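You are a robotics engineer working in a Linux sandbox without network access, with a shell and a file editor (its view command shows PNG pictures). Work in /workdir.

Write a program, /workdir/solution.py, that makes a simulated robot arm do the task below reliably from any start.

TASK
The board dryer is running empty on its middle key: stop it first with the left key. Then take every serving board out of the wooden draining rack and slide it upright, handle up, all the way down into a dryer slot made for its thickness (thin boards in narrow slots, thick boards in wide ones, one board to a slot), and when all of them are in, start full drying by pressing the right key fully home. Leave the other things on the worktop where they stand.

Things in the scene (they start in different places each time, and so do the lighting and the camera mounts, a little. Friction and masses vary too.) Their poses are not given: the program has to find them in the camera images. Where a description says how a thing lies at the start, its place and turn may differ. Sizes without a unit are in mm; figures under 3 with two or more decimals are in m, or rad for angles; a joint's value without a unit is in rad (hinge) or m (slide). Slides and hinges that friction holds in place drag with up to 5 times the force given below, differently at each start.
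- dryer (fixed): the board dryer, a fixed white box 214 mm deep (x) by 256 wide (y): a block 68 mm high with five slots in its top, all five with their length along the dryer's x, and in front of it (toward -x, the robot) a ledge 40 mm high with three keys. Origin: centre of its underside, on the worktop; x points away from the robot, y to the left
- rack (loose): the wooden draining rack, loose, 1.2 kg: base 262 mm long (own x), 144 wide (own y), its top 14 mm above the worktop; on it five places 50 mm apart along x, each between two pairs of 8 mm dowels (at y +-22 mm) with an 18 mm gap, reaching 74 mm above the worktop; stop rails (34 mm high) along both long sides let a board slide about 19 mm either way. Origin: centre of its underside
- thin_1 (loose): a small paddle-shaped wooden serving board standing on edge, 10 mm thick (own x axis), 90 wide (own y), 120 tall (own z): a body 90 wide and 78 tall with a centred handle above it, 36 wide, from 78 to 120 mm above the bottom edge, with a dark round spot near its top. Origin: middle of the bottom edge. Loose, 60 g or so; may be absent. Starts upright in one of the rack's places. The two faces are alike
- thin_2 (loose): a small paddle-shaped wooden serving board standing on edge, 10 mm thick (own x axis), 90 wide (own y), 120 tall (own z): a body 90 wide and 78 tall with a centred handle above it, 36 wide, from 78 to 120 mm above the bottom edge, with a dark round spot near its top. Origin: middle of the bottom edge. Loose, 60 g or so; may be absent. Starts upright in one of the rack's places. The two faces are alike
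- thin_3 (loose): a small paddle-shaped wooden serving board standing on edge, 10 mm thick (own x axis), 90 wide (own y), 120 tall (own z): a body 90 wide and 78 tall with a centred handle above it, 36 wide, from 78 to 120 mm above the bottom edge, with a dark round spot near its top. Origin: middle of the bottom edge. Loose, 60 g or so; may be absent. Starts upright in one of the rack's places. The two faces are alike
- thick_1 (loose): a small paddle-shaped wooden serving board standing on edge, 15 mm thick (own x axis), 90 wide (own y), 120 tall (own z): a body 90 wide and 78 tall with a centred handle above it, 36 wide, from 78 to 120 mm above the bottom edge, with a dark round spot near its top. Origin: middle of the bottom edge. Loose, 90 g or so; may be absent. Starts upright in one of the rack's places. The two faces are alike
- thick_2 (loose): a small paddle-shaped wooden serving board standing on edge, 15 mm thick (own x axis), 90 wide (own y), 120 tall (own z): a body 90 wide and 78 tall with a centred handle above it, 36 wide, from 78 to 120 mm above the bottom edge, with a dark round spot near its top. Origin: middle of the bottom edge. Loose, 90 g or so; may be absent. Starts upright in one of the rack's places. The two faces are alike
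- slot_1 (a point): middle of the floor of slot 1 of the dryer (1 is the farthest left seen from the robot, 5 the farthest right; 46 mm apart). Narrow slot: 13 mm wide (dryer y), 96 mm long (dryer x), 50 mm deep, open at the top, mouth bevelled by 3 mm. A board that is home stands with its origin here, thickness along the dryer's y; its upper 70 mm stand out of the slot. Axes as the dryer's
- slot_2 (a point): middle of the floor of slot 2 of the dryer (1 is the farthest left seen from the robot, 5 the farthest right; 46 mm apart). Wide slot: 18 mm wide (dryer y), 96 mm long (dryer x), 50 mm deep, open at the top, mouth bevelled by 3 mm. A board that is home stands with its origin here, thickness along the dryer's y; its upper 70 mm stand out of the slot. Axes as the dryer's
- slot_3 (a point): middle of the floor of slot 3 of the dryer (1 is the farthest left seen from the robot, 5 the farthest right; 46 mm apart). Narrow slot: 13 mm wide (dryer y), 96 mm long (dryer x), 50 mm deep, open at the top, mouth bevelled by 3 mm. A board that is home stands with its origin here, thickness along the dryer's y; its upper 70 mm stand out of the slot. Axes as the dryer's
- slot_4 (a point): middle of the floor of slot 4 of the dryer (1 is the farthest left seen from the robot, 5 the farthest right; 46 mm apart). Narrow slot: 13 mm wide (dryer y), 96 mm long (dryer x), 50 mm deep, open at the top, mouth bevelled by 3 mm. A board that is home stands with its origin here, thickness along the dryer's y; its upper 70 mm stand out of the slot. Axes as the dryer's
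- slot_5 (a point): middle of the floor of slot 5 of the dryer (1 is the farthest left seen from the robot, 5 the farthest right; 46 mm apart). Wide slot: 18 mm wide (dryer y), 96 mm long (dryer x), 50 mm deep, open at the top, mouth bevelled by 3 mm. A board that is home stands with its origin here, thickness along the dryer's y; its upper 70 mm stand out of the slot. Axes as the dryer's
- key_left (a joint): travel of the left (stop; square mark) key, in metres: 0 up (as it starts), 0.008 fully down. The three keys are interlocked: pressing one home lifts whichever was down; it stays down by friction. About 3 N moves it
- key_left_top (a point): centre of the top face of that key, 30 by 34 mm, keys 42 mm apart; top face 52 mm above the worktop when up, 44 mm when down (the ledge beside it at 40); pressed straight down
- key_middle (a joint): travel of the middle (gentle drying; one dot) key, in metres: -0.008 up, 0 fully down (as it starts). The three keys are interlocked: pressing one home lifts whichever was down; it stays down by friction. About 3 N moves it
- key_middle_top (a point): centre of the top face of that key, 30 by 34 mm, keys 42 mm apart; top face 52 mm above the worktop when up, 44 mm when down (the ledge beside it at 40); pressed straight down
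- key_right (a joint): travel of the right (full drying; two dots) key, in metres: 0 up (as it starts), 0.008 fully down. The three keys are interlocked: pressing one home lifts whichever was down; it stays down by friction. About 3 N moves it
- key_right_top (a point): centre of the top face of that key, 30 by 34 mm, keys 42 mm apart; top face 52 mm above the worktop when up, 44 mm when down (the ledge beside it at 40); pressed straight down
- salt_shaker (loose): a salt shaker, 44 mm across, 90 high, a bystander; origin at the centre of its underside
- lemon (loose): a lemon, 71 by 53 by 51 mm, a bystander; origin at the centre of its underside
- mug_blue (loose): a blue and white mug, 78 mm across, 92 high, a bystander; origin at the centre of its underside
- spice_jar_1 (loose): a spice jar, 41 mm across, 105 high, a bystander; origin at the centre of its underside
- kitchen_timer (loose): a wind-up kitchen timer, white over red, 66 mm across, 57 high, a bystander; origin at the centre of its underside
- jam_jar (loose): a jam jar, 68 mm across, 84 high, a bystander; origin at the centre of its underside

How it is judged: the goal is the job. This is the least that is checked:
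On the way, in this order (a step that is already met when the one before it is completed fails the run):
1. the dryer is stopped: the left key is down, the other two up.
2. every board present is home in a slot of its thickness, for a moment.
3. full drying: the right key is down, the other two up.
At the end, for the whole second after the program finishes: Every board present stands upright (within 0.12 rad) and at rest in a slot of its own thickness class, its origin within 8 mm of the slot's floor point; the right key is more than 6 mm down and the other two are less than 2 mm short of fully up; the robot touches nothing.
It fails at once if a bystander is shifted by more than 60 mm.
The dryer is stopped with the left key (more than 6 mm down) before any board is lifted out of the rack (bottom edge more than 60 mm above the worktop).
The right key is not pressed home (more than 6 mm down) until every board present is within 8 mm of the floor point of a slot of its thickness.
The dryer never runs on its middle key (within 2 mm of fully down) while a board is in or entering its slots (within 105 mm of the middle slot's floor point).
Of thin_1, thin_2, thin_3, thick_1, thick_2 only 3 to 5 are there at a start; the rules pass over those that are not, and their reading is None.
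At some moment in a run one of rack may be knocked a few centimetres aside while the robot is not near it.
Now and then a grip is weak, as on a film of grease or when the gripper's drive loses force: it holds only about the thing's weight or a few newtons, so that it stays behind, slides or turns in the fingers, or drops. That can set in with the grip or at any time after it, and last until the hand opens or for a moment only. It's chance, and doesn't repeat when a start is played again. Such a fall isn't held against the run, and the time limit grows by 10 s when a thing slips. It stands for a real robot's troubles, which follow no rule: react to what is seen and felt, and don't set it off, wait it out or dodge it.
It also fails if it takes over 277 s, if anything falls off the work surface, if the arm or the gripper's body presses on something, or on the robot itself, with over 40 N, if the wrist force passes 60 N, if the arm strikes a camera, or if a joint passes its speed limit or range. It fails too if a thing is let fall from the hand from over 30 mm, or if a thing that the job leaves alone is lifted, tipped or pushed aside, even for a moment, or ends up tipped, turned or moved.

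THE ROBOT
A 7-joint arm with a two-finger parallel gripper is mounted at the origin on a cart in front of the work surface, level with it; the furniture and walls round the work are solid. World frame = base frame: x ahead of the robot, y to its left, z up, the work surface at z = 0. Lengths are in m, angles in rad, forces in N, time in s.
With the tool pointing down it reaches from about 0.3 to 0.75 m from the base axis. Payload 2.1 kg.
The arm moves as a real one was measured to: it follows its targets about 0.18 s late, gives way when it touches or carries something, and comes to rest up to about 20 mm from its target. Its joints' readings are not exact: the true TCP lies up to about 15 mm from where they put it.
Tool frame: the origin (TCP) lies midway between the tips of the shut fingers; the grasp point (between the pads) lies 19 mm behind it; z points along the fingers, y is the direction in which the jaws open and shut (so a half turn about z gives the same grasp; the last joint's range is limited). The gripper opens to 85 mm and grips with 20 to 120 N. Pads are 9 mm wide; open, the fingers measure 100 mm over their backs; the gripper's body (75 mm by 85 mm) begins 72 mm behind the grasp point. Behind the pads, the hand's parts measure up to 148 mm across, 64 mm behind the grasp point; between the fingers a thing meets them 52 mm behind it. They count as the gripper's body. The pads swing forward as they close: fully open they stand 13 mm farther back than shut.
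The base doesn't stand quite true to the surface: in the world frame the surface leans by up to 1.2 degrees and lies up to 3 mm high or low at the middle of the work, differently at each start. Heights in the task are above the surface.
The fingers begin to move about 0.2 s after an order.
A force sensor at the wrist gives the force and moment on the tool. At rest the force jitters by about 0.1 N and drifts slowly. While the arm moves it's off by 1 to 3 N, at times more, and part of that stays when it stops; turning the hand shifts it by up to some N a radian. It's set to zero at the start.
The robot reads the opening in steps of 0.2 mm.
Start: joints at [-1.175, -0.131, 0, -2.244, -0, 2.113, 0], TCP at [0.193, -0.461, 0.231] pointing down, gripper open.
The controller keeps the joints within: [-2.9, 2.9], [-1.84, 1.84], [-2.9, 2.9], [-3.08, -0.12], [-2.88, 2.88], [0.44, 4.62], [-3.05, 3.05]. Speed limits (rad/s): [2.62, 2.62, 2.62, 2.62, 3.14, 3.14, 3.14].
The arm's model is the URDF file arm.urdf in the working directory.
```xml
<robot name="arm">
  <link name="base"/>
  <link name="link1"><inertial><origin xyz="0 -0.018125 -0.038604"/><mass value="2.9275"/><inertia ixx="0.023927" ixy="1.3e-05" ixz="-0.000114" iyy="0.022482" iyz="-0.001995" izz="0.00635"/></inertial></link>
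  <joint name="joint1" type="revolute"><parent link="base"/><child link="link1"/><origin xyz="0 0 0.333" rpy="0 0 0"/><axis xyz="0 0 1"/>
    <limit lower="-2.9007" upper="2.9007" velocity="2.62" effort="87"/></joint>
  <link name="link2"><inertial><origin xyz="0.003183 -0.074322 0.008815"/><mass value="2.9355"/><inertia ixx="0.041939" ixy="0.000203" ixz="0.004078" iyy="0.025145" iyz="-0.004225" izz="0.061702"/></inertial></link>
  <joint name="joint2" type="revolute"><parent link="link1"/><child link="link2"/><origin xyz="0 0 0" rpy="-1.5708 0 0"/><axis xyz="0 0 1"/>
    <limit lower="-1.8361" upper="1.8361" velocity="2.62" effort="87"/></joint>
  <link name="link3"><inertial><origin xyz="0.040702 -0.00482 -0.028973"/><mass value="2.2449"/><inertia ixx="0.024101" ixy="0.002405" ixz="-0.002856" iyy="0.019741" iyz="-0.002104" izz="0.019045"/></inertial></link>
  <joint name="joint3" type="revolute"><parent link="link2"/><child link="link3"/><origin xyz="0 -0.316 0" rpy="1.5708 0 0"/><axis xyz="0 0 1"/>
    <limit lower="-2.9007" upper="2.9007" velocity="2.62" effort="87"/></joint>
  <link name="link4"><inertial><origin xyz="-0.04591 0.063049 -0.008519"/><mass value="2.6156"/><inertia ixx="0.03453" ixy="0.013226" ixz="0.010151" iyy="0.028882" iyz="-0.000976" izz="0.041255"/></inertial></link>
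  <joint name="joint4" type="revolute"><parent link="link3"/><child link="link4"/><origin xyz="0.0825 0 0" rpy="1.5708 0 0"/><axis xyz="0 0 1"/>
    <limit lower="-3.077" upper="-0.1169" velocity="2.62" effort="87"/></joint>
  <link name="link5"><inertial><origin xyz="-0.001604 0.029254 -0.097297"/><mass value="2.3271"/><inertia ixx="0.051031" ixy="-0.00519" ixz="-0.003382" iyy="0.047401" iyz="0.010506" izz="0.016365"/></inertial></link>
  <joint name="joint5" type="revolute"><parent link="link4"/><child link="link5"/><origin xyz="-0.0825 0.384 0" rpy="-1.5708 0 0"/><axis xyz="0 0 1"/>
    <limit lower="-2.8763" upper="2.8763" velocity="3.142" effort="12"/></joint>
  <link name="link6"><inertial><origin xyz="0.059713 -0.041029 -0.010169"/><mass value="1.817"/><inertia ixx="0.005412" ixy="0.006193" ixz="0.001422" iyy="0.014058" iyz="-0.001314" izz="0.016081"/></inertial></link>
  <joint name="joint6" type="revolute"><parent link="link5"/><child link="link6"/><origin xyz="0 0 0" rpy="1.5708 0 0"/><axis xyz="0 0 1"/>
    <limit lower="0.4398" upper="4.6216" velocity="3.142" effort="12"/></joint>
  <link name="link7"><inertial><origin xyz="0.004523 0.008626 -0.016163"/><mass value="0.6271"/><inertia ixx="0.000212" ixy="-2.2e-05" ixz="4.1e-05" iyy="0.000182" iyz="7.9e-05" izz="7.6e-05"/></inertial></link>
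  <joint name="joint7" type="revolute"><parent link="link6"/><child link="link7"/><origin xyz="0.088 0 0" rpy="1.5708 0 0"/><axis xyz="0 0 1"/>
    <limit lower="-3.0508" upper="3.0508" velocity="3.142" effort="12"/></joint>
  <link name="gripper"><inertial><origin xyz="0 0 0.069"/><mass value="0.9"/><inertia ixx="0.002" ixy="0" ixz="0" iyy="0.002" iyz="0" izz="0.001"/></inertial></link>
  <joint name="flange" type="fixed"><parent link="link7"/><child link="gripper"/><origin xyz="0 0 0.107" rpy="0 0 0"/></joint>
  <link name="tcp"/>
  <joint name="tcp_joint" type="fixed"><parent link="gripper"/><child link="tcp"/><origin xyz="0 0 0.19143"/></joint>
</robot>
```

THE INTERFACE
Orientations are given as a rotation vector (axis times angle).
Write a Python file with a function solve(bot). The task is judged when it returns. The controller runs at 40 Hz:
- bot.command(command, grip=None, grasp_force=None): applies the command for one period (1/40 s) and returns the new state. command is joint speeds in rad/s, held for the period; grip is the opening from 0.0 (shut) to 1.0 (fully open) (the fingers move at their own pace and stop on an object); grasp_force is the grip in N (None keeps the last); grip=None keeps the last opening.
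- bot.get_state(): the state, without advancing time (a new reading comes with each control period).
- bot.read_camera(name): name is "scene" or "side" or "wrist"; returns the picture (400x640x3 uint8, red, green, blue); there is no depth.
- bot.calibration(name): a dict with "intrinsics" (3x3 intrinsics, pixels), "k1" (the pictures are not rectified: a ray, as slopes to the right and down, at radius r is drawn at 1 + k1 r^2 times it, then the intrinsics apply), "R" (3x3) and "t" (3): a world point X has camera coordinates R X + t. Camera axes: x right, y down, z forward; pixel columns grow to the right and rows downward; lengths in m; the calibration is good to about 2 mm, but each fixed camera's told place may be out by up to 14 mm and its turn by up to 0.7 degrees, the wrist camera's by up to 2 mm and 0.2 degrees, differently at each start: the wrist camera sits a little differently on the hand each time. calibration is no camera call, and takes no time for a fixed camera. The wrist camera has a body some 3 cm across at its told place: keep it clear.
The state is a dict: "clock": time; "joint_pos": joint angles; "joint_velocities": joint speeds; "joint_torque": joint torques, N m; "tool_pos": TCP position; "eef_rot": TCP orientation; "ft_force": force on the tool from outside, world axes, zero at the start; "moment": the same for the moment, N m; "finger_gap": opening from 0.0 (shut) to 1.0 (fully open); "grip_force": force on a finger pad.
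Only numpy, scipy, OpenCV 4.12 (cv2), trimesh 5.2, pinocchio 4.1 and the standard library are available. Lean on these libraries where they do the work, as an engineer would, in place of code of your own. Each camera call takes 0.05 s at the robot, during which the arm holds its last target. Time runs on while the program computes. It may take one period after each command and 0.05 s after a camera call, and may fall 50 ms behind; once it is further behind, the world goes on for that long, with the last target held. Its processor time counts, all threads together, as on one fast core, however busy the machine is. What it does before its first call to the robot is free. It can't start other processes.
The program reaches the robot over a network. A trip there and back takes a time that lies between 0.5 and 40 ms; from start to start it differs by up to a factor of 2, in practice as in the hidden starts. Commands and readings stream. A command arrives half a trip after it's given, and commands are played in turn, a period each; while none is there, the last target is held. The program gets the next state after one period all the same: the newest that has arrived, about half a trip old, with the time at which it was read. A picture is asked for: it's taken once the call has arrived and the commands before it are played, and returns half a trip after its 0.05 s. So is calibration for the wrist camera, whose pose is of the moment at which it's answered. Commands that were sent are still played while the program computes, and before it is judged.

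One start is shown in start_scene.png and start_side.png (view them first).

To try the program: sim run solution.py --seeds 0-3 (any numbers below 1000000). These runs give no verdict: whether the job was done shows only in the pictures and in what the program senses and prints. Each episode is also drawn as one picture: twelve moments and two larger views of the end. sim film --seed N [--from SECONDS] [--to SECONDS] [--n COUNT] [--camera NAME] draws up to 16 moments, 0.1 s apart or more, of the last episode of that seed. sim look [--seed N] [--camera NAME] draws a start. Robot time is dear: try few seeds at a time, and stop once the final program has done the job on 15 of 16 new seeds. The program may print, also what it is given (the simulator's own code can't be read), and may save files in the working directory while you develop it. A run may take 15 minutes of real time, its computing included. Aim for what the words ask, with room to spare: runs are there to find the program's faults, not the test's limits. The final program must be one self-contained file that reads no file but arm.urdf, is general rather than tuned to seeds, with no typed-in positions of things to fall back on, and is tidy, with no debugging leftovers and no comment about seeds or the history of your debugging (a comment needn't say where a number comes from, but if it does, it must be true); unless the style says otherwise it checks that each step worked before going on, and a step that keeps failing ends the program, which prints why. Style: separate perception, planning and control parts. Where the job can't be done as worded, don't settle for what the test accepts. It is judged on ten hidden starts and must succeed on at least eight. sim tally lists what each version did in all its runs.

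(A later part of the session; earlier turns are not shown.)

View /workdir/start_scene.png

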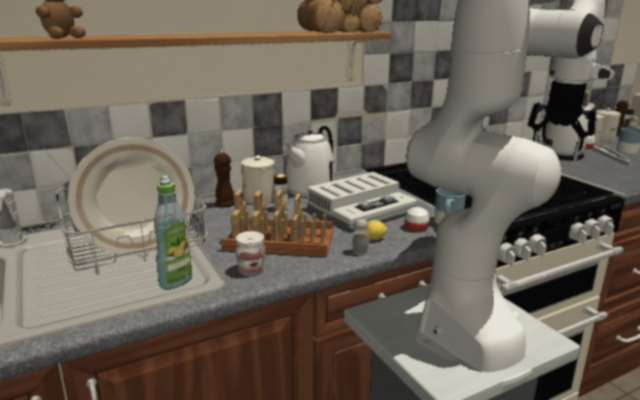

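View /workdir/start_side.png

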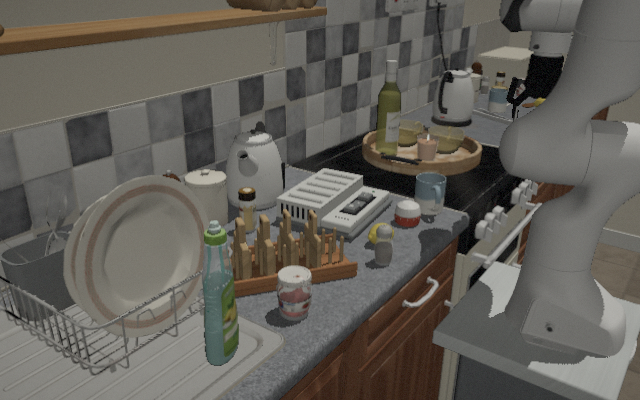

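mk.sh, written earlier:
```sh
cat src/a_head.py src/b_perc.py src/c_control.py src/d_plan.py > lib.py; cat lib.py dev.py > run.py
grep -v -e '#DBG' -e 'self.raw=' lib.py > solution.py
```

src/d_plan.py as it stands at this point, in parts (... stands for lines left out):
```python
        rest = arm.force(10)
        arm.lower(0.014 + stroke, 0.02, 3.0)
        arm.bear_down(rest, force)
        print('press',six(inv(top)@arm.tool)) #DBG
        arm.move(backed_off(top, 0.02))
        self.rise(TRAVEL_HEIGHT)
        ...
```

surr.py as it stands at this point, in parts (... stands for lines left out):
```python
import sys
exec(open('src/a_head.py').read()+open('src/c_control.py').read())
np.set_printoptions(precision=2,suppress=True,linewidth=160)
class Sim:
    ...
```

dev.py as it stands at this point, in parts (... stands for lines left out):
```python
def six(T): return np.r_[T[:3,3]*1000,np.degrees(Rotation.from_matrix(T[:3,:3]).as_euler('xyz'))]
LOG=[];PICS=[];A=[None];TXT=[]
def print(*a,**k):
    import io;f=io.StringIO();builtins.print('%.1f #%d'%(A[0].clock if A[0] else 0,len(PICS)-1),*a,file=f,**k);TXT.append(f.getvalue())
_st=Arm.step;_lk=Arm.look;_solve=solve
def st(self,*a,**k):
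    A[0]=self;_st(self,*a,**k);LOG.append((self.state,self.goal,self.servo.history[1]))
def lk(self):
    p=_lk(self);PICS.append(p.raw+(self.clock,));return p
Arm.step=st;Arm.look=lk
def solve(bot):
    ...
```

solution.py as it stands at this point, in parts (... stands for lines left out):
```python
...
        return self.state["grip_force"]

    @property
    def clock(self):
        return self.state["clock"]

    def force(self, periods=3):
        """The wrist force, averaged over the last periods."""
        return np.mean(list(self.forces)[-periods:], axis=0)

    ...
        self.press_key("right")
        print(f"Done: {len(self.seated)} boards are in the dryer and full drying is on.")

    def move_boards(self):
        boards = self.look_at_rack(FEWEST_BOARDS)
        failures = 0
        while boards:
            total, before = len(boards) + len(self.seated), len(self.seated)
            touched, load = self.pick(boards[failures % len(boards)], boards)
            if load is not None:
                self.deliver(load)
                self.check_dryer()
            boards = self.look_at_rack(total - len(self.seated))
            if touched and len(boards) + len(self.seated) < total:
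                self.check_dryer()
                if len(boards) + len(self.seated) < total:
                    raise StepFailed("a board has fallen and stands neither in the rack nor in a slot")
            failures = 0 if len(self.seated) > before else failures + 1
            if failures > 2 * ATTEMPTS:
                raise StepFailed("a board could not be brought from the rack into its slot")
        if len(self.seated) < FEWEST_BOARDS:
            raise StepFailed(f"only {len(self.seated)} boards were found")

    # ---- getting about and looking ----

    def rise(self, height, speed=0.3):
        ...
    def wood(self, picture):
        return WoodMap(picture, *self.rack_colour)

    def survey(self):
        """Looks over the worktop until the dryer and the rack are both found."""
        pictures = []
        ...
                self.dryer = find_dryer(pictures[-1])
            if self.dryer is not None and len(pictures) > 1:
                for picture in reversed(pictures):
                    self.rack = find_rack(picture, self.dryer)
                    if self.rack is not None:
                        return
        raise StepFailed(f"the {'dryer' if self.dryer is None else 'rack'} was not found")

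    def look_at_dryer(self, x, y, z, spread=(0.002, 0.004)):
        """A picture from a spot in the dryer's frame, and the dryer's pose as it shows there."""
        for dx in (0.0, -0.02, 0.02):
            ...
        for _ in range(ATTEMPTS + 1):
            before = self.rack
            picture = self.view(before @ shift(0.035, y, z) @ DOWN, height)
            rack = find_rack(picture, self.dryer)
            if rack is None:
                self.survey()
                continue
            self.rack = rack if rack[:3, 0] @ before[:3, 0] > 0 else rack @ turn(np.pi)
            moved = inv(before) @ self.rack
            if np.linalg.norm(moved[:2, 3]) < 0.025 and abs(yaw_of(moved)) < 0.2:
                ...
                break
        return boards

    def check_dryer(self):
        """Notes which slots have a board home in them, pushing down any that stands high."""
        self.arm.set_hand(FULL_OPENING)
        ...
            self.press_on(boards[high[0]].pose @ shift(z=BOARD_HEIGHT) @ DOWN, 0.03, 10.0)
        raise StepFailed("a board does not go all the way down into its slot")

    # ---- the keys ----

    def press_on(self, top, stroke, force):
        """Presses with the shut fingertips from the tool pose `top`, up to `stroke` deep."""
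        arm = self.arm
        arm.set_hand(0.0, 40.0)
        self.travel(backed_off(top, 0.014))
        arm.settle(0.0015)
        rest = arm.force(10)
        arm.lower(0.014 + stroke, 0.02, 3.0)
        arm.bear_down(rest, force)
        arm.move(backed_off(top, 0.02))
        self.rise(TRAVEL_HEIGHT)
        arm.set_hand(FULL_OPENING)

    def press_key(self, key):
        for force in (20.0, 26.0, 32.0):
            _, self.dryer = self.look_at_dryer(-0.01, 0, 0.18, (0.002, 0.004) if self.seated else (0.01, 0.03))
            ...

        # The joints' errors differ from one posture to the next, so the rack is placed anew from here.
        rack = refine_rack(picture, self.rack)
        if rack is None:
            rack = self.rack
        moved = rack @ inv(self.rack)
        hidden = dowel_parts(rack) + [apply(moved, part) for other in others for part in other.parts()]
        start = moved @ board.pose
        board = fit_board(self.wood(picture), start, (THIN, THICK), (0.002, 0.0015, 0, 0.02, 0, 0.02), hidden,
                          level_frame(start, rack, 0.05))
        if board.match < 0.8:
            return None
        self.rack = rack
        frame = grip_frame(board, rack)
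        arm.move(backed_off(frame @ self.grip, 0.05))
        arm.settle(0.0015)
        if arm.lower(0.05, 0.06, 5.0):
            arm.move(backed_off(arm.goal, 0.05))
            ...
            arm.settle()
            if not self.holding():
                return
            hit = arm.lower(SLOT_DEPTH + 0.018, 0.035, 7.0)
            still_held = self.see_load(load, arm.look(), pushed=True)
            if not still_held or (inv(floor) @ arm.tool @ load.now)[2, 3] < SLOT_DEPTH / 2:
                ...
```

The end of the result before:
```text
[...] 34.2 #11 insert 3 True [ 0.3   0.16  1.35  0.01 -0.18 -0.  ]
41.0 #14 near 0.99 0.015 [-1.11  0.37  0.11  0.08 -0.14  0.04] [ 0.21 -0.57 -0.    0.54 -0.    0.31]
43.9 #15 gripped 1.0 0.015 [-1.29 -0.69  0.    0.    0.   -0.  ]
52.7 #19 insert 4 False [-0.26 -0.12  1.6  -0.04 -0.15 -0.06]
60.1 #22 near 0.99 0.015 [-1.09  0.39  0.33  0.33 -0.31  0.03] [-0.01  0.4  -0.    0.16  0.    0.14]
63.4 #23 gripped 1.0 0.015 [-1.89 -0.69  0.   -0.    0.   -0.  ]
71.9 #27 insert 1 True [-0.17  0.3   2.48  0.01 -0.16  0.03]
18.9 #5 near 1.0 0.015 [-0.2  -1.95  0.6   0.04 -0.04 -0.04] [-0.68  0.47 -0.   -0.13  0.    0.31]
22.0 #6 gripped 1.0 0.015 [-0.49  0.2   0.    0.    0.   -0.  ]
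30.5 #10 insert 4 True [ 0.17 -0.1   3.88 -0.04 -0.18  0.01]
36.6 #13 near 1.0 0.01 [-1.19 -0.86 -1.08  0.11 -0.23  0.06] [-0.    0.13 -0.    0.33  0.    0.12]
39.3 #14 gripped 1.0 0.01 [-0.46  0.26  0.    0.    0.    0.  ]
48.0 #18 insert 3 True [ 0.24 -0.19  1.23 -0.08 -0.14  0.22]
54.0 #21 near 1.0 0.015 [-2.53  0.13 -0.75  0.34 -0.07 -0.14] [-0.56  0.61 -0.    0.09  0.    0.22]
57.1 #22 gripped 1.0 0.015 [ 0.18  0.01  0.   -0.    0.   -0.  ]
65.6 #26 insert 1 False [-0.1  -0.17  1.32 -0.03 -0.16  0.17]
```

```bash
cd /workdir; python - <<'E'
s=open('src/d_plan.py').read()
def rep(a,b):
    global s
    assert a in s,a
    s=s.replace(a,b)
a=s.index("    def move_boards");b=s.index("    # ---- getting")
s=s[:a]+'''    def move_boards(self):
        boards = self.look_at_rack(FEWEST_BOARDS)
        failures = 0
        while boards:
            total, before = len(boards) + len(self.seated), set(self.seated)
            touched, load = self.pick(boards[failures % len(boards)], boards)
            if load is not None:
                self.deliver(load)
                self.check_dryer(len(before) + 1)
                if any(SLOT_TAKES[slot] != load.thickness for slot in self.seated - before):
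                    raise StepFailed("a board has fallen into a slot of the other thickness")
            boards = self.look_at_rack(total - len(self.seated))
            if touched and len(boards) + len(self.seated) < total:
                raise StepFailed("a board has fallen and stands neither in the rack nor in a slot")
            failures = 0 if self.seated > before else failures + 1
            if failures > 2 * ATTEMPTS:
                raise StepFailed("a board could not be brought from the rack into its slot")
        if len(self.seated) < FEWEST_BOARDS:
            raise StepFailed(f"only {len(self.seated)} boards were found")

'''+s[b:]
rep('''                    self.rack = find_rack(picture, self.dryer)
                    if self.rack is not None:
                        return
''','''                    if self.update_rack(picture):
                        return
''')
rep('''    def survey(self):''','''    def update_rack(self, picture):
        """Finds the rack in a picture; its two ends are alike, so its frame keeps facing the same way."""
        rack = find_rack(picture, self.dryer)
        if rack is None:
            return False
        turned_round = self.rack is not None and rack[:3, 0] @ self.rack[:3, 0] < 0
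        self.rack = rack @ turn(np.pi) if turned_round else rack
        return True

    def survey(self):''')
rep('''            rack = find_rack(picture, self.dryer)
            if rack is None:
                self.survey()
                continue
            self.rack = rack if rack[:3, 0] @ before[:3, 0] > 0 else rack @ turn(np.pi)
''','''            if not self.update_rack(picture):
                self.survey()
                continue
''')
a=s.index("    def check_dryer");b=s.index("    # ---- the keys")
s=s[:a]+'''    def check_dryer(self, expected):
        """Notes the slots that have a board home in them; looks again from other spots if there are too few."""
        self.arm.set_hand(FULL_OPENING)
        for y in (0.02, -0.04, 0.06):
            picture, dryer = self.look_at_dryer(0.01, y, 0.2)
            for slot, board in boards_in_dryer(self.wood(picture), dryer).items():
                print('  slot',slot,round(board.match,2),six(inv(slot_pose(dryer,slot))@board.pose)) #DBG
                if slot not in self.seated:
                    self.seat(board, slot_pose(dryer, slot))
                    self.seated.add(slot)
            if len(self.seated) >= expected:
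                return
            print('!! too few in dryer') #DBG

    def seat(self, board, floor):
        """Pushes a board down in its slot if it seems to stand high."""
        if (inv(floor) @ board.pose)[2, 3] < 0.007:
            return
        print('!! high') #DBG
        for force in (8.0, 16.0):
            reached = self.press_on(board.pose @ shift(z=BOARD_HEIGHT) @ DOWN, SLOT_DEPTH, force)
            if (inv(floor) @ reached)[2, 3] < BOARD_HEIGHT + 0.006:
                return
        raise StepFailed("a board does not go all the way down into its slot")

'''+s[b:]
rep('''"""Presses with the shut fingertips from the tool pose `top`, up to `stroke` deep."""''','''"""Presses with the shut fingertips from the tool pose `top`, up to `stroke` deep; returns where they got."""''')
rep("        print('press'","        reached = arm.tool\n        print('press'")
rep("        self.rise(TRAVEL_HEIGHT)\n        arm.set_hand(FULL_OPENING)\n","        self.rise(TRAVEL_HEIGHT)\n        arm.set_hand(FULL_OPENING)\n        return reached\n")
rep('''        if rack is None:
            print('!! near rack') #DBG
            rack = self.rack
''','''        needed = 0.8
        if rack is None:
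            print('!! near rack') #DBG
            rack, needed = self.rack, 0.95
''')
rep("        if board.match < 0.8:\n            print('!! near')","        if board.match < needed:\n            print('!! near')")
rep("            hit = arm.lower(","            arm.lower(")
rep("slot,hit,","slot,")
open('src/d_plan.py','w').write(s)
s=open('src/c_control.py').read()
rep('''    @property
    def clock(self):
        return self.state["clock"]

''','')
open('src/c_control.py','w').write(s)
s=open('dev.py').read().replace("A[0].clock","A[0].state['clock']").replace("self.clock","self.state['clock']")
open('dev.py','w').write(s)
E
sh mk.sh; cat solution.py; python - <<'E'
import pickle,glob,numpy as np
for f in sorted(glob.glob('/workdir/d/r[6-9]*.pkl')):
    L,P=pickle.load(open(f,'rb'));p=np.array([l[0]['tool_pos'] for l in L]);print(round(p[p[:,2]>.2,0].max(),3),round(np.hypot(*p[:,:2].T).max(),3),end=' | ')
E
```

```text
"""Stop the board dryer, move the serving boards from the rack into its slots, start full drying.

The file has four parts: geometry, perception (wrist pictures to poses), control (the arm and
the hand) and planning (what to do, in which order, and how each step is checked).
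Lengths are in metres, angles in radians, and poses are 4x4 matrices.
"""
from collections import deque
from dataclasses import dataclass

import cv2
import numpy as np
import pinocchio as pin
from scipy.optimize import least_squares, minimize
from scipy.spatial.transform import Rotation

cv2.setNumThreads(1)


class StepFailed(Exception):
    """A step did not work; the message says why."""


# ======================================================================================
# Geometry
# ======================================================================================

def pose(xyz=(0, 0, 0), rotvec=(0, 0, 0)):
    T = np.eye(4)
    T[:3, :3] = pin.exp3(np.asarray(rotvec, float))
    T[:3, 3] = xyz
    return T


def shift(x=0.0, y=0.0, z=0.0):
    return pose((x, y, z))


def turn(yaw):
    return pose(rotvec=(0, 0, yaw))


def apply(T, points):
    return np.asarray(points, float) @ T[:3, :3].T + T[:3, 3]


def yaw_of(T):
    return np.arctan2(T[1, 0], T[0, 0])


inv = np.linalg.inv
DOWN = pose(rotvec=(np.pi, 0, 0))       # the tool pointing down, its x axis along the parent's


# The dryer, in a frame on the worktop under its middle slot. Figures that the task does not
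# give (the block's top, the key panel, the keys' marks) were measured in wrist pictures.
BLOCK_SIZE, BLOCK_TOP = (0.123, 0.250), 0.068
SLOT_FLOOR, SLOT_DEPTH, SLOT_LENGTH, BEVEL = 0.018, 0.050, 0.096, 0.003
SLOT_Y = (0.092, 0.046, 0.0, -0.046, -0.092)
SLOT_WIDTH = (0.013, 0.018, 0.013, 0.013, 0.018)
PANEL_SIZE, PANEL_TOP = (0.044, 0.132), 0.0405
KEY_X, KEY_UP, KEY_DOWN = -0.1055, 0.052, 0.044
KEY_Y = {"left": 0.042, "middle": 0.0, "right": -0.042}
KEY_MARKS = {"left": [(0.0, 0.0055)], "middle": [(0.0, 0.003)], "right": [(-0.005, 0.003), (0.005, 0.003)]}

# The rack, in a frame under its middle whose y axis runs along the row of places, as the dryer's does.
RACK_SIZE, RACK_TOP, RAIL_TOP = (0.144, 0.262), 0.014, 0.034
PLACE_Y = (0.10, 0.05, 0.0, -0.05, -0.10)
DOWELS = [(x, y + dy) for y in PLACE_Y for dy in (-0.013, 0.013) for x in (-0.022, 0.022)]
DOWEL_RADIUS, DOWEL_TOP = 0.004, 0.074

# A board's frame here has x across its width and y through its thickness, like a slot's.
THIN, THICK = 0.010, 0.015
SLOT_TAKES = (THIN, THICK, THIN, THIN, THICK)
BOARD_WIDTH, HANDLE_WIDTH, SHOULDER, BOARD_HEIGHT = 0.090, 0.036, 0.078, 0.120
EDGE_RADIUS = 0.004
GRIP_HEIGHT = 0.100         # where the pads take hold of the handle

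OCTANTS = np.array([(x, y, z) for x in (-1, 1) for y in (-1, 1) for z in (-1, 1)])
ROUNDING = np.vstack([np.eye(3), (1 - np.eye(3)) / np.sqrt(2)])


def rounded_box(low, high, radius):
    """Points whose convex hull is a box with rounded edges."""
    middle, half = np.add(low, high) / 2, np.subtract(high, low) / 2
    return middle + (OCTANTS[:, None] * (half - radius + radius * ROUNDING)).reshape(-1, 3)


# ======================================================================================
# Perception
# ======================================================================================

class Picture:
    """A wrist picture with the camera's pose, and a mask of where the hand is not in the way."""

    def __init__(self, image, camera, tool, gap):
        self.image = np.asarray(image)
        self.tool = tool
        self.K, self.k1, from_tool = camera
        self.to_camera = from_tool @ inv(tool)
        self.clear = self._clear_of_hand(gap)
        smooth = cv2.GaussianBlur(self.image.astype(np.float32), (0, 0), 0.6) + 2
        self.brightness = smooth.mean(2)
        few = smooth[::4, ::4].reshape(-1, 3)
        grey = few[(abs(np.log(few[:, 0] / few[:, 2])) < 0.3) & (few[:, 1] > 50)]
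        red, green, blue = np.moveaxis(smooth / np.median(grey / grey[:, :1], axis=0), 2, 0)
        # Warmth is about 0 for grey things, 0.7 for the boards and 1.1 for the rack, in light
        # and in shadow. Glare lowers it, but hardly changes redness, which is higher for the rack.
        self.warmth = np.log(red / blue)
        self.redness = cv2.blur((red - green) / np.maximum(red - blue, 20), (3, 3))

    def project(self, points):
        p = apply(self.to_camera, points)
        slopes = p[..., :2] / p[..., 2:]
        r2 = np.minimum((slopes ** 2).sum(-1, keepdims=True), 1.5)
        return slopes * (1 + self.k1 * r2) * self.K[[0, 1], [0, 1]] + self.K[:2, 2]

    def _clear_of_hand(self, gap):
        dark = (cv2.blur(self.image, (3, 3)).max(2) < 36).astype(np.uint8)
        dark[:270] = 0
        _, labels = cv2.connectedComponents(dark)
        hand = (np.isin(labels, labels[-1]) & (dark > 0)).astype(np.uint8)
        tip = -0.013 * (gap / 0.085) ** 2
        for side in (-1, 1):
            finger = [(x, side * (gap / 2 + y), tip + z) for x in (-0.006, 0.006)
                      for y, z in ((0, 0), (0.006, 0), (0, -0.05), (0.014, -0.05))]
            outline = cv2.convexHull(self.project(apply(self.tool, finger)).astype(np.int32))
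            cv2.fillConvexPoly(hand, outline, 1)
        return 1 - cv2.dilate(hand, np.ones((7, 7), np.uint8)).astype(np.float32)

    @staticmethod
    def sample(layer, pixels):
        """Values of an image layer at a 2-D array of pixel positions; zero outside the picture."""
        return cv2.remap(layer, np.ascontiguousarray(pixels, np.float32), None, cv2.INTER_LINEAR)


def search_plan(picture, layer, patches, height, cell):
    """Matches a pattern of rectangles (x size, y size, y offset, value) to a layer seen from above.

    Returns the correlation and the pattern's pose, with its yaw within a quarter turn of zero.
    """
    n = int(0.8 / cell)
    centre = picture.tool[:3, 3]
    axis = (np.arange(n) - (n - 1) / 2) * cell
    x, y = np.meshgrid(axis, axis)
    grid = np.stack([x + centre[0], y + centre[1], np.full_like(x, height)], -1)
    pixels = picture.project(grid)
    plan, seen = picture.sample(layer, pixels), picture.sample(picture.clear, pixels) > 0.99
    plan = np.where(seen, plan, plan[seen].mean())
    plan = (plan + 0.05 * (np.indices(plan.shape).sum(0) % 2)).astype(np.float32)  # blank areas must not match

    rx, ry = (round(size / 2 / cell) for size in patches[0][:2])
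    x, y = np.meshgrid(np.arange(-rx, rx + 1) * cell, np.arange(-ry, ry + 1) * cell)
    pattern = np.full(x.shape, patches[0][3], np.float32)
    for size_x, size_y, offset, value in patches[1:]:
        pattern[(abs(x) < size_x / 2) & (abs(y - offset) < size_y / 2)] = value

    best = (-np.inf, None)
    for degrees in range(-90, 90, 3):
        warp = cv2.getRotationMatrix2D(((n - 1) / 2, (n - 1) / 2), degrees, 1)
        turned = cv2.warpAffine(plan, warp, (n, n), borderMode=cv2.BORDER_REFLECT)
        _, score, _, (i, j) = cv2.minMaxLoc(cv2.matchTemplate(turned, pattern, cv2.TM_CCOEFF_NORMED))
        if score > best[0]:
            best = (score, shift(*centre[:2]) @ turn(np.radians(degrees)) @ shift(axis[i + rx], axis[j + ry]))
    return best


def outline(centre, size, polarity, sides=range(4), step=0.003):
    """Points on a level rectangle, as rows of (point, direction along, direction out, polarity).

    Polarity is +1 where the picture's value rises outwards, -1 where it falls and 0 for either.
    Sides 0 to 3 face +x, -x, +y and -y.
    """
    rows = []
    for side in sides:
        across, sign = side // 2, 1 - 2 * (side % 2)
        out, along = sign * np.eye(3)[across], np.eye(3)[1 - across]
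        half = size[1 - across] / 2 - 0.003
        for s in np.linspace(-half, half, max(2, int(2 * half / step) + 1)):
            rows.append(np.r_[centre + out * size[across] / 2 + along * s, along, out, polarity])
    return np.array(rows)


def find_edges(picture, layer, T, edges, reach):
    """Looks across each model edge for the picture's edge, up to `reach` pixels away.

    Returns the edges' normals in the picture, the points found, and which were in view and found.
    """
    at, ahead, outside = (picture.project(apply(T, edges[:, :3] + 0.001 * offset))
                          for offset in (0, edges[:, 3:6], edges[:, 6:9]))
    normal = (ahead - at)[:, ::-1] * (1, -1)
    normal *= (np.sign((normal * (outside - at)).sum(1)) / np.linalg.norm(normal, axis=1))[:, None]
    offsets = np.arange(-reach - 1.5, reach + 1.6, 0.5)
    pixels = at[:, None] + offsets[None, :, None] * normal[:, None]
    values, floor, usable = layer(picture)
    in_view = picture.sample(usable, pixels).min(1) > 0.99
    profile = picture.sample(values, pixels)
    slope = (profile[:, 4:] - profile[:, :-4]) / (floor + profile.mean(1, keepdims=True))
    slope = np.where(edges[:, 9:] == 0, abs(slope), slope * edges[:, 9:])
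    middle = slope[:, 1:-1]
    peaks = (middle >= slope[:, :-2]) & (middle > slope[:, 2:]) & (middle > 0.08)
    best = np.argmax(peaks * np.sqrt(abs(middle)) * np.exp(-(offsets[3:-3] / (reach + 1)) ** 2), axis=1)
    rows = np.arange(len(edges))
    left, top, right = (slope[rows, best + k] for k in range(3))
    distance = offsets[best + 3] + 0.25 * (right - left) / np.maximum(2 * top - left - right, 1e-6)
    return normal, at + distance[:, None] * normal, in_view, in_view & peaks.any(1)


def fit_edges(picture, layer, T, stages, spread):
    """Refines a pose so that model edges lie on picture edges.

    `stages` are (edges, reach) from coarse to fine. The starting pose's height and tilt are
    trusted to `spread`. Returns the pose and the share of the edges in view that fit.
    """
    prior = T
    for edges, reach in stages:
        normal, points, in_view, found = find_edges(picture, layer, T, edges, reach)
        if found.sum() < 30:
            return T, 0.0

        def misfit(X):
            return ((picture.project(apply(X, edges[found, :3])) - points[found]) * normal[found]).sum(1)

        def residuals(step):
            X = T @ pose(step[:3], step[3:])
            off = inv(prior) @ X
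            r = misfit(X) / (0.25 * reach)
            robust = np.sign(r) * np.sqrt(np.log1p(r * r))
            return np.r_[0.5 * robust, off[:2, 3] / 0.01, off[2, 3] / spread[0], off[:2, 2] / spread[1]]

        step = least_squares(residuals, np.zeros(6), x_scale=[1e-3] * 3 + [1e-2] * 3, max_nfev=12, ftol=1e-4).x
        T = T @ pose(step[:3], step[3:])
    return T, (abs(misfit(T)) < 1.0).sum() / in_view.sum()


def slot_outlines(grow, height, polarity):
    return np.vstack([outline((0, y, height), (SLOT_LENGTH + 2 * grow, width + 2 * grow), polarity)
                      for y, width in zip(SLOT_Y, SLOT_WIDTH)])


def dryer_layer(picture):
    """What shows the dryer's edges: values, a floor for judging contrast, and where to look."""
    no_wood = cv2.erode((picture.warmth < 0.4).astype(np.float32), np.ones((3, 3), np.uint8))
    return picture.brightness, 10.0, picture.clear * no_wood


def rack_layer(picture):
    return picture.warmth, 1.5, picture.clear



PANEL_EDGES = outline((KEY_X, 0, PANEL_TOP), PANEL_SIZE, 1, step=0.002)
DRYER_EDGES = np.vstack([PANEL_EDGES, outline((0, 0, BLOCK_TOP), BLOCK_SIZE, 0),
                         slot_outlines(0, BLOCK_TOP - BEVEL, 1)])
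DRYER_FINE_EDGES = np.vstack([DRYER_EDGES, slot_outlines(BEVEL, BLOCK_TOP, 0)])


def find_dryer(picture):
    """The dryer's pose from scratch, or None."""
    pattern = [(0.068, 0.2, 0, 1.0), (*PANEL_SIZE, 0, 0.0)] + [(0.028, 0.031, y, 0.5) for y in KEY_Y.values()]
    _, panel = search_plan(picture, np.log(picture.brightness), pattern, PANEL_TOP, 0.003)
    stages = [(DRYER_EDGES, 12), (DRYER_EDGES, 8)]
    T, _ = fit_edges(picture, dryer_layer, panel @ shift(-KEY_X), stages, (0.005, 0.01))
    return refine_dryer(picture, T, (0.01, 0.03))


def refine_dryer(picture, T, spread=(0.002, 0.004)):
    """The dryer's pose near T, or None."""
    stages = [(DRYER_EDGES, 7), (DRYER_EDGES, 4), (DRYER_EDGES, 2), (DRYER_FINE_EDGES, 2)]
    T, share = fit_edges(picture, dryer_layer, T, stages, spread)
    return T if share > 0.35 else None


def key_heights(picture, dryer):
    """Each key's height above the worktop, from where its white mark shows in a slanting view."""
    angles = np.linspace(0, 2 * np.pi, 16, endpoint=False)
    ring = np.c_[np.cos(angles), np.sin(angles), 0 * angles]
    heights = np.arange(KEY_DOWN - 0.004, KEY_UP + 0.004, 0.00025)
    result = {}
    for key, marks in KEY_MARKS.items():
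        shape = ring / abs(ring).max(1, keepdims=True) if key == "left" else ring

        def level(margin):
            points = np.vstack([(KEY_X, KEY_Y[key] + y, 0) + shape * (size + margin) for y, size in marks])
            pixels = picture.project(apply(dryer, points + heights[:, None, None] * (0, 0, 1)))
            return np.log(picture.sample(picture.brightness, pixels) + 1)

        result[key] = heights[np.argmax(np.minimum(level(-0.0008) - level(0.0008), 0.4).mean(1))]
    return result


def find_rack(picture, worktop):
    """The rack's pose from scratch, or None. `worktop` is any frame that lies on the worktop."""
    pattern = [(RACK_SIZE[0] + 0.04, RACK_SIZE[1] + 0.04, 0, 0.0), (*RACK_SIZE, 0, 1.0)]
    _, flat = search_plan(picture, (picture.warmth > 0.4).astype(np.float32), pattern,
                          worktop[2, 3] + 0.022, 0.004)
    local = inv(worktop) @ flat
    return refine_rack(picture, worktop @ shift(*local[:2, 3]) @ turn(yaw_of(local)), (0.005, 0.005))


def rack_outline(eye):
    """The rack's outline from a point in its frame: top edges, but the bottom edge of a side that faces it."""
    rails = (RACK_SIZE[0] - 0.0005, RACK_SIZE[1])       # its rounded edges show a little inside its size
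    ends = (0.11, RACK_SIZE[1] - 0.002)
    rows = []
    for side in range(4):
        axis = side // 2
        size, top = (ends, RACK_TOP - 0.001) if axis else (rails, RAIL_TOP - 0.004)
        faces_eye = eye[axis] * (1 - 2 * (side % 2)) > size[axis] / 2
        rows.append(outline((0, 0, 0.002 if faces_eye else top), size, -1, [side], 0.0015 if axis else 0.003))
    return np.vstack(rows)


def refine_rack(picture, T, spread=(0.002, 0.003)):
    """The rack's pose near T, or None."""
    edges = rack_outline(inv(picture.to_camera @ T)[:3, 3])
    T, share = fit_edges(picture, rack_layer, T, [(edges, reach) for reach in (14, 8, 4, 2)], spread)
    return T if share > 0.4 else None


@dataclass
class Board:
    pose: np.ndarray
    thickness: float
    sunk: float = 0.0       # how much of its height is out of sight in a slot
    cover: float = 0.0      # how much light wood it explains in the picture it was fitted to
    match: float = 0.0      # 1 if light wood fills its whole outline, -1 if none of it

    def parts(self):
        """The body and the handle as points of convex hulls, slightly slim, as they show in a WoodMap."""
        t, body, handle = self.thickness / 2 - 0.0002, BOARD_WIDTH / 2 - 0.0005, HANDLE_WIDTH / 2 - 0.0008
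< truncated lines 331-769 >
...ess
TRAVEL_HEIGHT, CARRY_HEIGHT = 0.18, 0.245       # of the fingertips, without and with a board
CARRY_LIFT = CARRY_HEIGHT - GRIP[2, 3] - SLOT_FLOOR
# Where to aim in a slot, try after try. The soft arm creeps about 1 mm outwards on the way down.
SLOT_AIMS = [(-0.001, 0), (-0.004, 0), (0.002, 0), (-0.001, 0.0025), (-0.001, -0.0025)]
FEWEST_BOARDS = 3
ATTEMPTS = 3


def backed_off(tool, distance):
    return tool @ shift(z=-distance)


def grip_frame(board, rack):
    """The frame by which to grip a board: through its handle, and squared up with the rack
    where it is nearly so, since the pads will straighten it."""
    local = inv(rack) @ board.pose
    yaw, lean = yaw_of(local), np.arcsin(local[2, 1])
    if abs(np.sin(yaw)) < 0.1:
        yaw = np.pi * round(yaw / np.pi)
    if abs(lean) < 0.12:
        lean = 0.0
    return (rack @ shift(*apply(local, (0, 0, GRIP_HEIGHT))) @ turn(yaw) @ pose(rotvec=(lean, 0, 0))
            @ shift(z=-GRIP_HEIGHT))


@dataclass
class Load:
    """A board in the hand."""
    thickness: float
    stood: np.ndarray       # where it was taken from, in the rack's frame
    gripped: np.ndarray     # its pose in the tool frame when it was gripped
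    now: np.ndarray         # and when it was last seen

    def has_slipped(self):
        slip = inv(self.gripped) @ self.now
        return abs(slip[2, 3]) > 0.012 or abs(slip[0, 3]) > 0.010


class Job:
    def __init__(self, arm):
        self.arm = arm
        self.dryer = None
        self.rack = None
        self.rack_colour = None
        self.seated = set()         # slots with a board home in them
        self.grip = GRIP            # corrected for the camera's mounting once a board has been held

    def run(self):
        self.survey()
        self.press_key("left")
        self.move_boards()
        self.press_key("right")
        print(f"Done: {len(self.seated)} boards are in the dryer and full drying is on.")

    def move_boards(self):
        boards = self.look_at_rack(FEWEST_BOARDS)
        failures = 0
        while boards:
            total, before = len(boards) + len(self.seated), set(self.seated)
            touched, load = self.pick(boards[failures % len(boards)], boards)
            if load is not None:
                self.deliver(load)
                self.check_dryer(len(before) + 1)
                if any(SLOT_TAKES[slot] != load.thickness for slot in self.seated - before):
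                    raise StepFailed("a board has fallen into a slot of the other thickness")
            boards = self.look_at_rack(total - len(self.seated))
            if touched and len(boards) + len(self.seated) < total:
                raise StepFailed("a board has fallen and stands neither in the rack nor in a slot")
            failures = 0 if self.seated > before else failures + 1
            if failures > 2 * ATTEMPTS:
                raise StepFailed("a board could not be brought from the rack into its slot")
        if len(self.seated) < FEWEST_BOARDS:
            raise StepFailed(f"only {len(self.seated)} boards were found")

    # ---- getting about and looking ----

    def rise(self, height, speed=0.3):
        """Backs the fingertips off to a height, unless they are about there or higher."""
        if self.arm.goal[2, 3] < height - 0.008:
            self.arm.move(backed_off(self.arm.goal, height - self.arm.goal[2, 3]), speed)

    def travel(self, goal, height=TRAVEL_HEIGHT, speed=0.4):
        """Goes to a tool pose, keeping the fingertips at least `height` up while it moves across."""
        arm = self.arm
        height += 0.0 if self.dryer is None else self.dryer[2, 3]
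        self.rise(height, speed)
        if goal[2, 3] < height - 0.008:
            arm.move(backed_off(goal, height - goal[2, 3]), speed)
        arm.move(goal, speed)

    def view(self, goal, height=TRAVEL_HEIGHT):
        self.travel(goal, height)
        self.arm.settle(0.004)
        return self.arm.look()

    def wood(self, picture):
        return WoodMap(picture, *self.rack_colour)

    def update_rack(self, picture):
        """Finds the rack in a picture; its two ends are alike, so its frame keeps facing the same way."""
        rack = find_rack(picture, self.dryer)
        if rack is None:
            return False
        turned_round = self.rack is not None and rack[:3, 0] @ self.rack[:3, 0] < 0
        self.rack = rack @ turn(np.pi) if turned_round else rack
        return True

    def survey(self):
        """Looks over the worktop until the dryer and the rack are both found."""
        pictures = []
        for spot in SEARCH_VIEWS:
            pictures.append(self.view(shift(*spot) @ DOWN))
            if self.dryer is None:
                self.dryer = find_dryer(pictures[-1])
            if self.dryer is not None and len(pictures) > 1:
                for picture in reversed(pictures):
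                    if self.update_rack(picture):
                        return
        raise StepFailed(f"the {'dryer' if self.dryer is None else 'rack'} was not found")

    def look_at_dryer(self, x, y, z, spread=(0.002, 0.004)):
        """A picture from a spot in the dryer's frame, and the dryer's pose as it shows there."""
        for dx in (0.0, -0.02, 0.02):
            picture = self.view(self.dryer @ shift(x + dx, y, z) @ DOWN)
            dryer = refine_dryer(picture, self.dryer, spread)
            if dryer is not None:
                return picture, dryer
        raise StepFailed("the dryer could not be made out")

    def locate_rack(self, y, z, height=TRAVEL_HEIGHT):
        """Brings the rack's pose up to date, as it may have been knocked; returns the picture used."""
        for _ in range(ATTEMPTS + 1):
            before = self.rack
            picture = self.view(before @ shift(0.035, y, z) @ DOWN, height)
            if not self.update_rack(picture):
                self.survey()
                continue
            moved = inv(before) @ self.rack
            if np.linalg.norm(moved[:2, 3]) < 0.025 and abs(yaw_of(moved)) < 0.2:
                return picture
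        raise StepFailed("the rack could not be made out")

    def look_at_rack(self, expected):
        """The boards that stand in the rack; looks again from other spots if there are too few."""
        self.arm.set_hand(FULL_OPENING)
        for y in (0.0, -0.045, 0.045):
            picture = self.locate_rack(y, 0.235)
            self.rack_colour = rack_colour(picture, self.rack)
            boards = boards_in_rack(self.wood(picture), self.rack)
            if len(boards) >= expected:
                break
        return boards

    def check_dryer(self, expected):
        """Notes the slots that have a board home in them; looks again from other spots if there are too few."""
        self.arm.set_hand(FULL_OPENING)
        for y in (0.02, -0.04, 0.06):
            picture, dryer = self.look_at_dryer(0.01, y, 0.2)
            for slot, board in boards_in_dryer(self.wood(picture), dryer).items():
                if slot not in self.seated:
                    self.seat(board, slot_pose(dryer, slot))
                    self.seated.add(slot)
            if len(self.seated) >= expected:
                return

    def seat(self, board, floor):
        """Pushes a board down in its slot if it seems to stand high."""
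        if (inv(floor) @ board.pose)[2, 3] < 0.007:
            return
        for force in (8.0, 16.0):
            reached = self.press_on(board.pose @ shift(z=BOARD_HEIGHT) @ DOWN, SLOT_DEPTH, force)
            if (inv(floor) @ reached)[2, 3] < BOARD_HEIGHT + 0.006:
                return
        raise StepFailed("a board does not go all the way down into its slot")

    # ---- the keys ----

    def press_on(self, top, stroke, force):
        """Presses with the shut fingertips from the tool pose `top`, up to `stroke` deep; returns where they got."""
        arm = self.arm
        arm.set_hand(0.0, 40.0)
        self.travel(backed_off(top, 0.014))
        arm.settle(0.0015)
        rest = arm.force(10)
        arm.lower(0.014 + stroke, 0.02, 3.0)
        arm.bear_down(rest, force)
        reached = arm.tool
        arm.move(backed_off(top, 0.02))
        self.rise(TRAVEL_HEIGHT)
        arm.set_hand(FULL_OPENING)
        return reached

    def press_key(self, key):
        for force in (20.0, 26.0, 32.0):
            _, self.dryer = self.look_at_dryer(-0.01, 0, 0.18, (0.002, 0.004) if self.seated else (0.01, 0.03))
            self.press_on(self.dryer @ shift(KEY_X, KEY_Y[key], KEY_UP) @ DOWN, KEY_UP - KEY_DOWN, force)
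            heights = key_heights(*self.look_at_dryer(-0.05, 0.18, 0.21))
            down = heights.pop(key)
            if down < (KEY_UP + KEY_DOWN) / 2 < min(heights.values()):
                return
        raise StepFailed(f"the {key} key does not stay down")

    # ---- the boards ----

    def holding(self):
        return THIN - 0.004 < self.arm.gap < THICK + 0.003

    def holding_firmly(self):
        return self.holding() and self.arm.squeeze > 0.6 * GRIP_FORCE

    def see_load(self, load, picture, hidden=(), pushed=False):
        """Notes how the board now sits in the hand; False if it is gone."""
        if not self.holding():
            return False
        load.now = held_board(self.wood(picture), load.gripped, load.thickness, hidden, pushed)
        return True

    def let_go(self, thickness):
        self.arm.set_hand(thickness + 0.016)
        self.arm.wait_for_hand()
        self.rise(TRAVEL_HEIGHT, 0.2)

    def approach(self, board, boards):
        """Brings the open fingers round a board's handle. Returns the grip frame, or None."""
        arm = self.arm
        others = [other for other in boards if other is not board]
        if abs(yaw_of(board.pose)) > 1.9:
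            board = Board(board.pose @ turn(np.pi), board.thickness)
        arm.set_hand(APPROACH_GAP)
        picture = self.view(backed_off(grip_frame(board, self.rack) @ self.grip, 0.055), 0.15)

        # The joints' errors differ from one posture to the next, so the rack is placed anew from here.
        rack = refine_rack(picture, self.rack)
        needed = 0.8
        if rack is None:
            rack, needed = self.rack, 0.95
        moved = rack @ inv(self.rack)
        hidden = dowel_parts(rack) + [apply(moved, part) for other in others for part in other.parts()]
        start = moved @ board.pose
        board = fit_board(self.wood(picture), start, (THIN, THICK), (0.002, 0.0015, 0, 0.02, 0, 0.02), hidden,
                          level_frame(start, rack, 0.05))
        if board.match < needed:
            return None
        self.rack = rack
        frame = grip_frame(board, rack)
        arm.move(backed_off(frame @ self.grip, 0.05))
        arm.settle(0.0015)
        if arm.lower(0.05, 0.06, 5.0):
            arm.move(backed_off(arm.goal, 0.05))
            return None
        return frame

    def pick(self, board, boards):
        """Lifts a board clear of the rack. Returns whether it was gripped, and the load or None."""
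        arm = self.arm
        frame = self.approach(board, boards)
        if frame is None:
            return False, None
        arm.set_hand(0.0, GRIP_FORCE)
        arm.wait_for_hand()
        if not self.holding_firmly():
            self.let_go(THICK)
            return True, None
        thickness = THIN if arm.gap + PAD_GIVE < (THIN + THICK) / 2 else THICK
        picture = arm.look()
        held = fit_board(self.wood(picture), picture.tool @ inv(self.grip), [thickness], (0.004, 0.002, 0, 0, 0, 0))
        in_hand = inv(picture.tool) @ held.pose
        if held.match > 0.8:
            self.grip = shift(y=-(GRIP @ in_hand)[1, 3]) @ GRIP
        load = Load(thickness, inv(self.rack) @ held.pose, in_hand, in_hand)

        lifted = arm.move(backed_off(arm.goal, CARRY_HEIGHT + self.dryer[2, 3] - arm.goal[2, 3]), 0.2,
                          lambda: not self.holding_firmly())
        if not self.see_load(load, arm.look(), dowel_parts(self.rack)):
            self.let_go(THICK)
            return True, None
        if not lifted or load.has_slipped():
            self.set_down(load)
            return True, None
        return True, load

    def set_down(self, load):
        """Lowers the board, from straight above, to where it stood in the rack, and lets go."""
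        arm = self.arm
        goal = self.rack @ load.stood @ inv(load.now)
        height = np.clip((inv(goal) @ arm.goal)[2, 3], -(DOWEL_TOP - RACK_TOP + 0.015), 0.0)
        if arm.move(goal @ shift(z=height), 0.2, lambda: not self.holding()):
            arm.settle(0.002, 0.7)
            if self.holding():
                arm.lower(0.004 - height, 0.05, 4.0)
        self.let_go(load.thickness)

    def put_back(self, load):
        """Carries a board back to the rack, to be gripped anew."""
        picture = self.locate_rack(0.0, CARRY_HEIGHT, CARRY_HEIGHT)
        if self.see_load(load, picture, dowel_parts(self.rack)):
            self.arm.move(self.rack @ load.stood @ shift(z=CARRY_LIFT) @ inv(load.now))
            self.set_down(load)

    def deliver(self, load):
        """Takes a board to a free slot of its thickness and slides it in."""
        arm = self.arm
        free = [slot for slot, takes in enumerate(SLOT_TAKES) if takes == load.thickness and slot not in self.seated]
        if not free:
            self.put_back(load)
            raise StepFailed("no slot of a board's thickness is free")
        slot = max(free)
        floor = slot_pose(self.dryer, slot)
        arm.move(floor @ shift(z=CARRY_LIFT) @ inv(load.now), 0.35)
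        if not self.see_load(load, arm.look()):
            return
        for dx, dy in SLOT_AIMS:
            arm.move(floor @ shift(z=SLOT_DEPTH + 0.018) @ inv(load.now), 0.2)
            arm.settle(0.003)
            picture = arm.look()
            if not self.see_load(load, picture):
                return
            dryer = refine_dryer(picture, self.dryer)
            if dryer is None:
                continue
            floor = slot_pose(dryer, slot)
            arm.move(floor @ shift(dx, dy, SLOT_DEPTH + 0.012) @ inv(load.now))
            arm.settle()
            if not self.holding():
                return
            arm.lower(SLOT_DEPTH + 0.018, 0.035, 7.0)
            still_held = self.see_load(load, arm.look(), pushed=True)
            if not still_held or (inv(floor) @ arm.tool @ load.now)[2, 3] < SLOT_DEPTH / 2:
                self.let_go(load.thickness)
                return
            arm.move(backed_off(arm.goal, 0.03), 0.1)
        self.put_back(load)


def solve(bot):
    try:
        Job(Arm(bot)).run()
    except StepFailed as failure:
        print(f"Stopped: {failure}.")
0.645 0.674 | 0.628 0.679 | 0.654 0.69 | 0.668 0.68 | 0.637 0.662 | 0.632 0.67 | 0.672 0.697 | 0.644 0.692 | 0.642 0.688 | 0.651 0.669 | 0.622 0.694 | 0.67 0.691 | 0.637 0.67 | 0.637 0.661 | 0.641 0.691 | 0.643 0.683 | 0.64 0.657 | 0.632 0.682 | 0.656 0.685 | 0.629 0.664 |
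```

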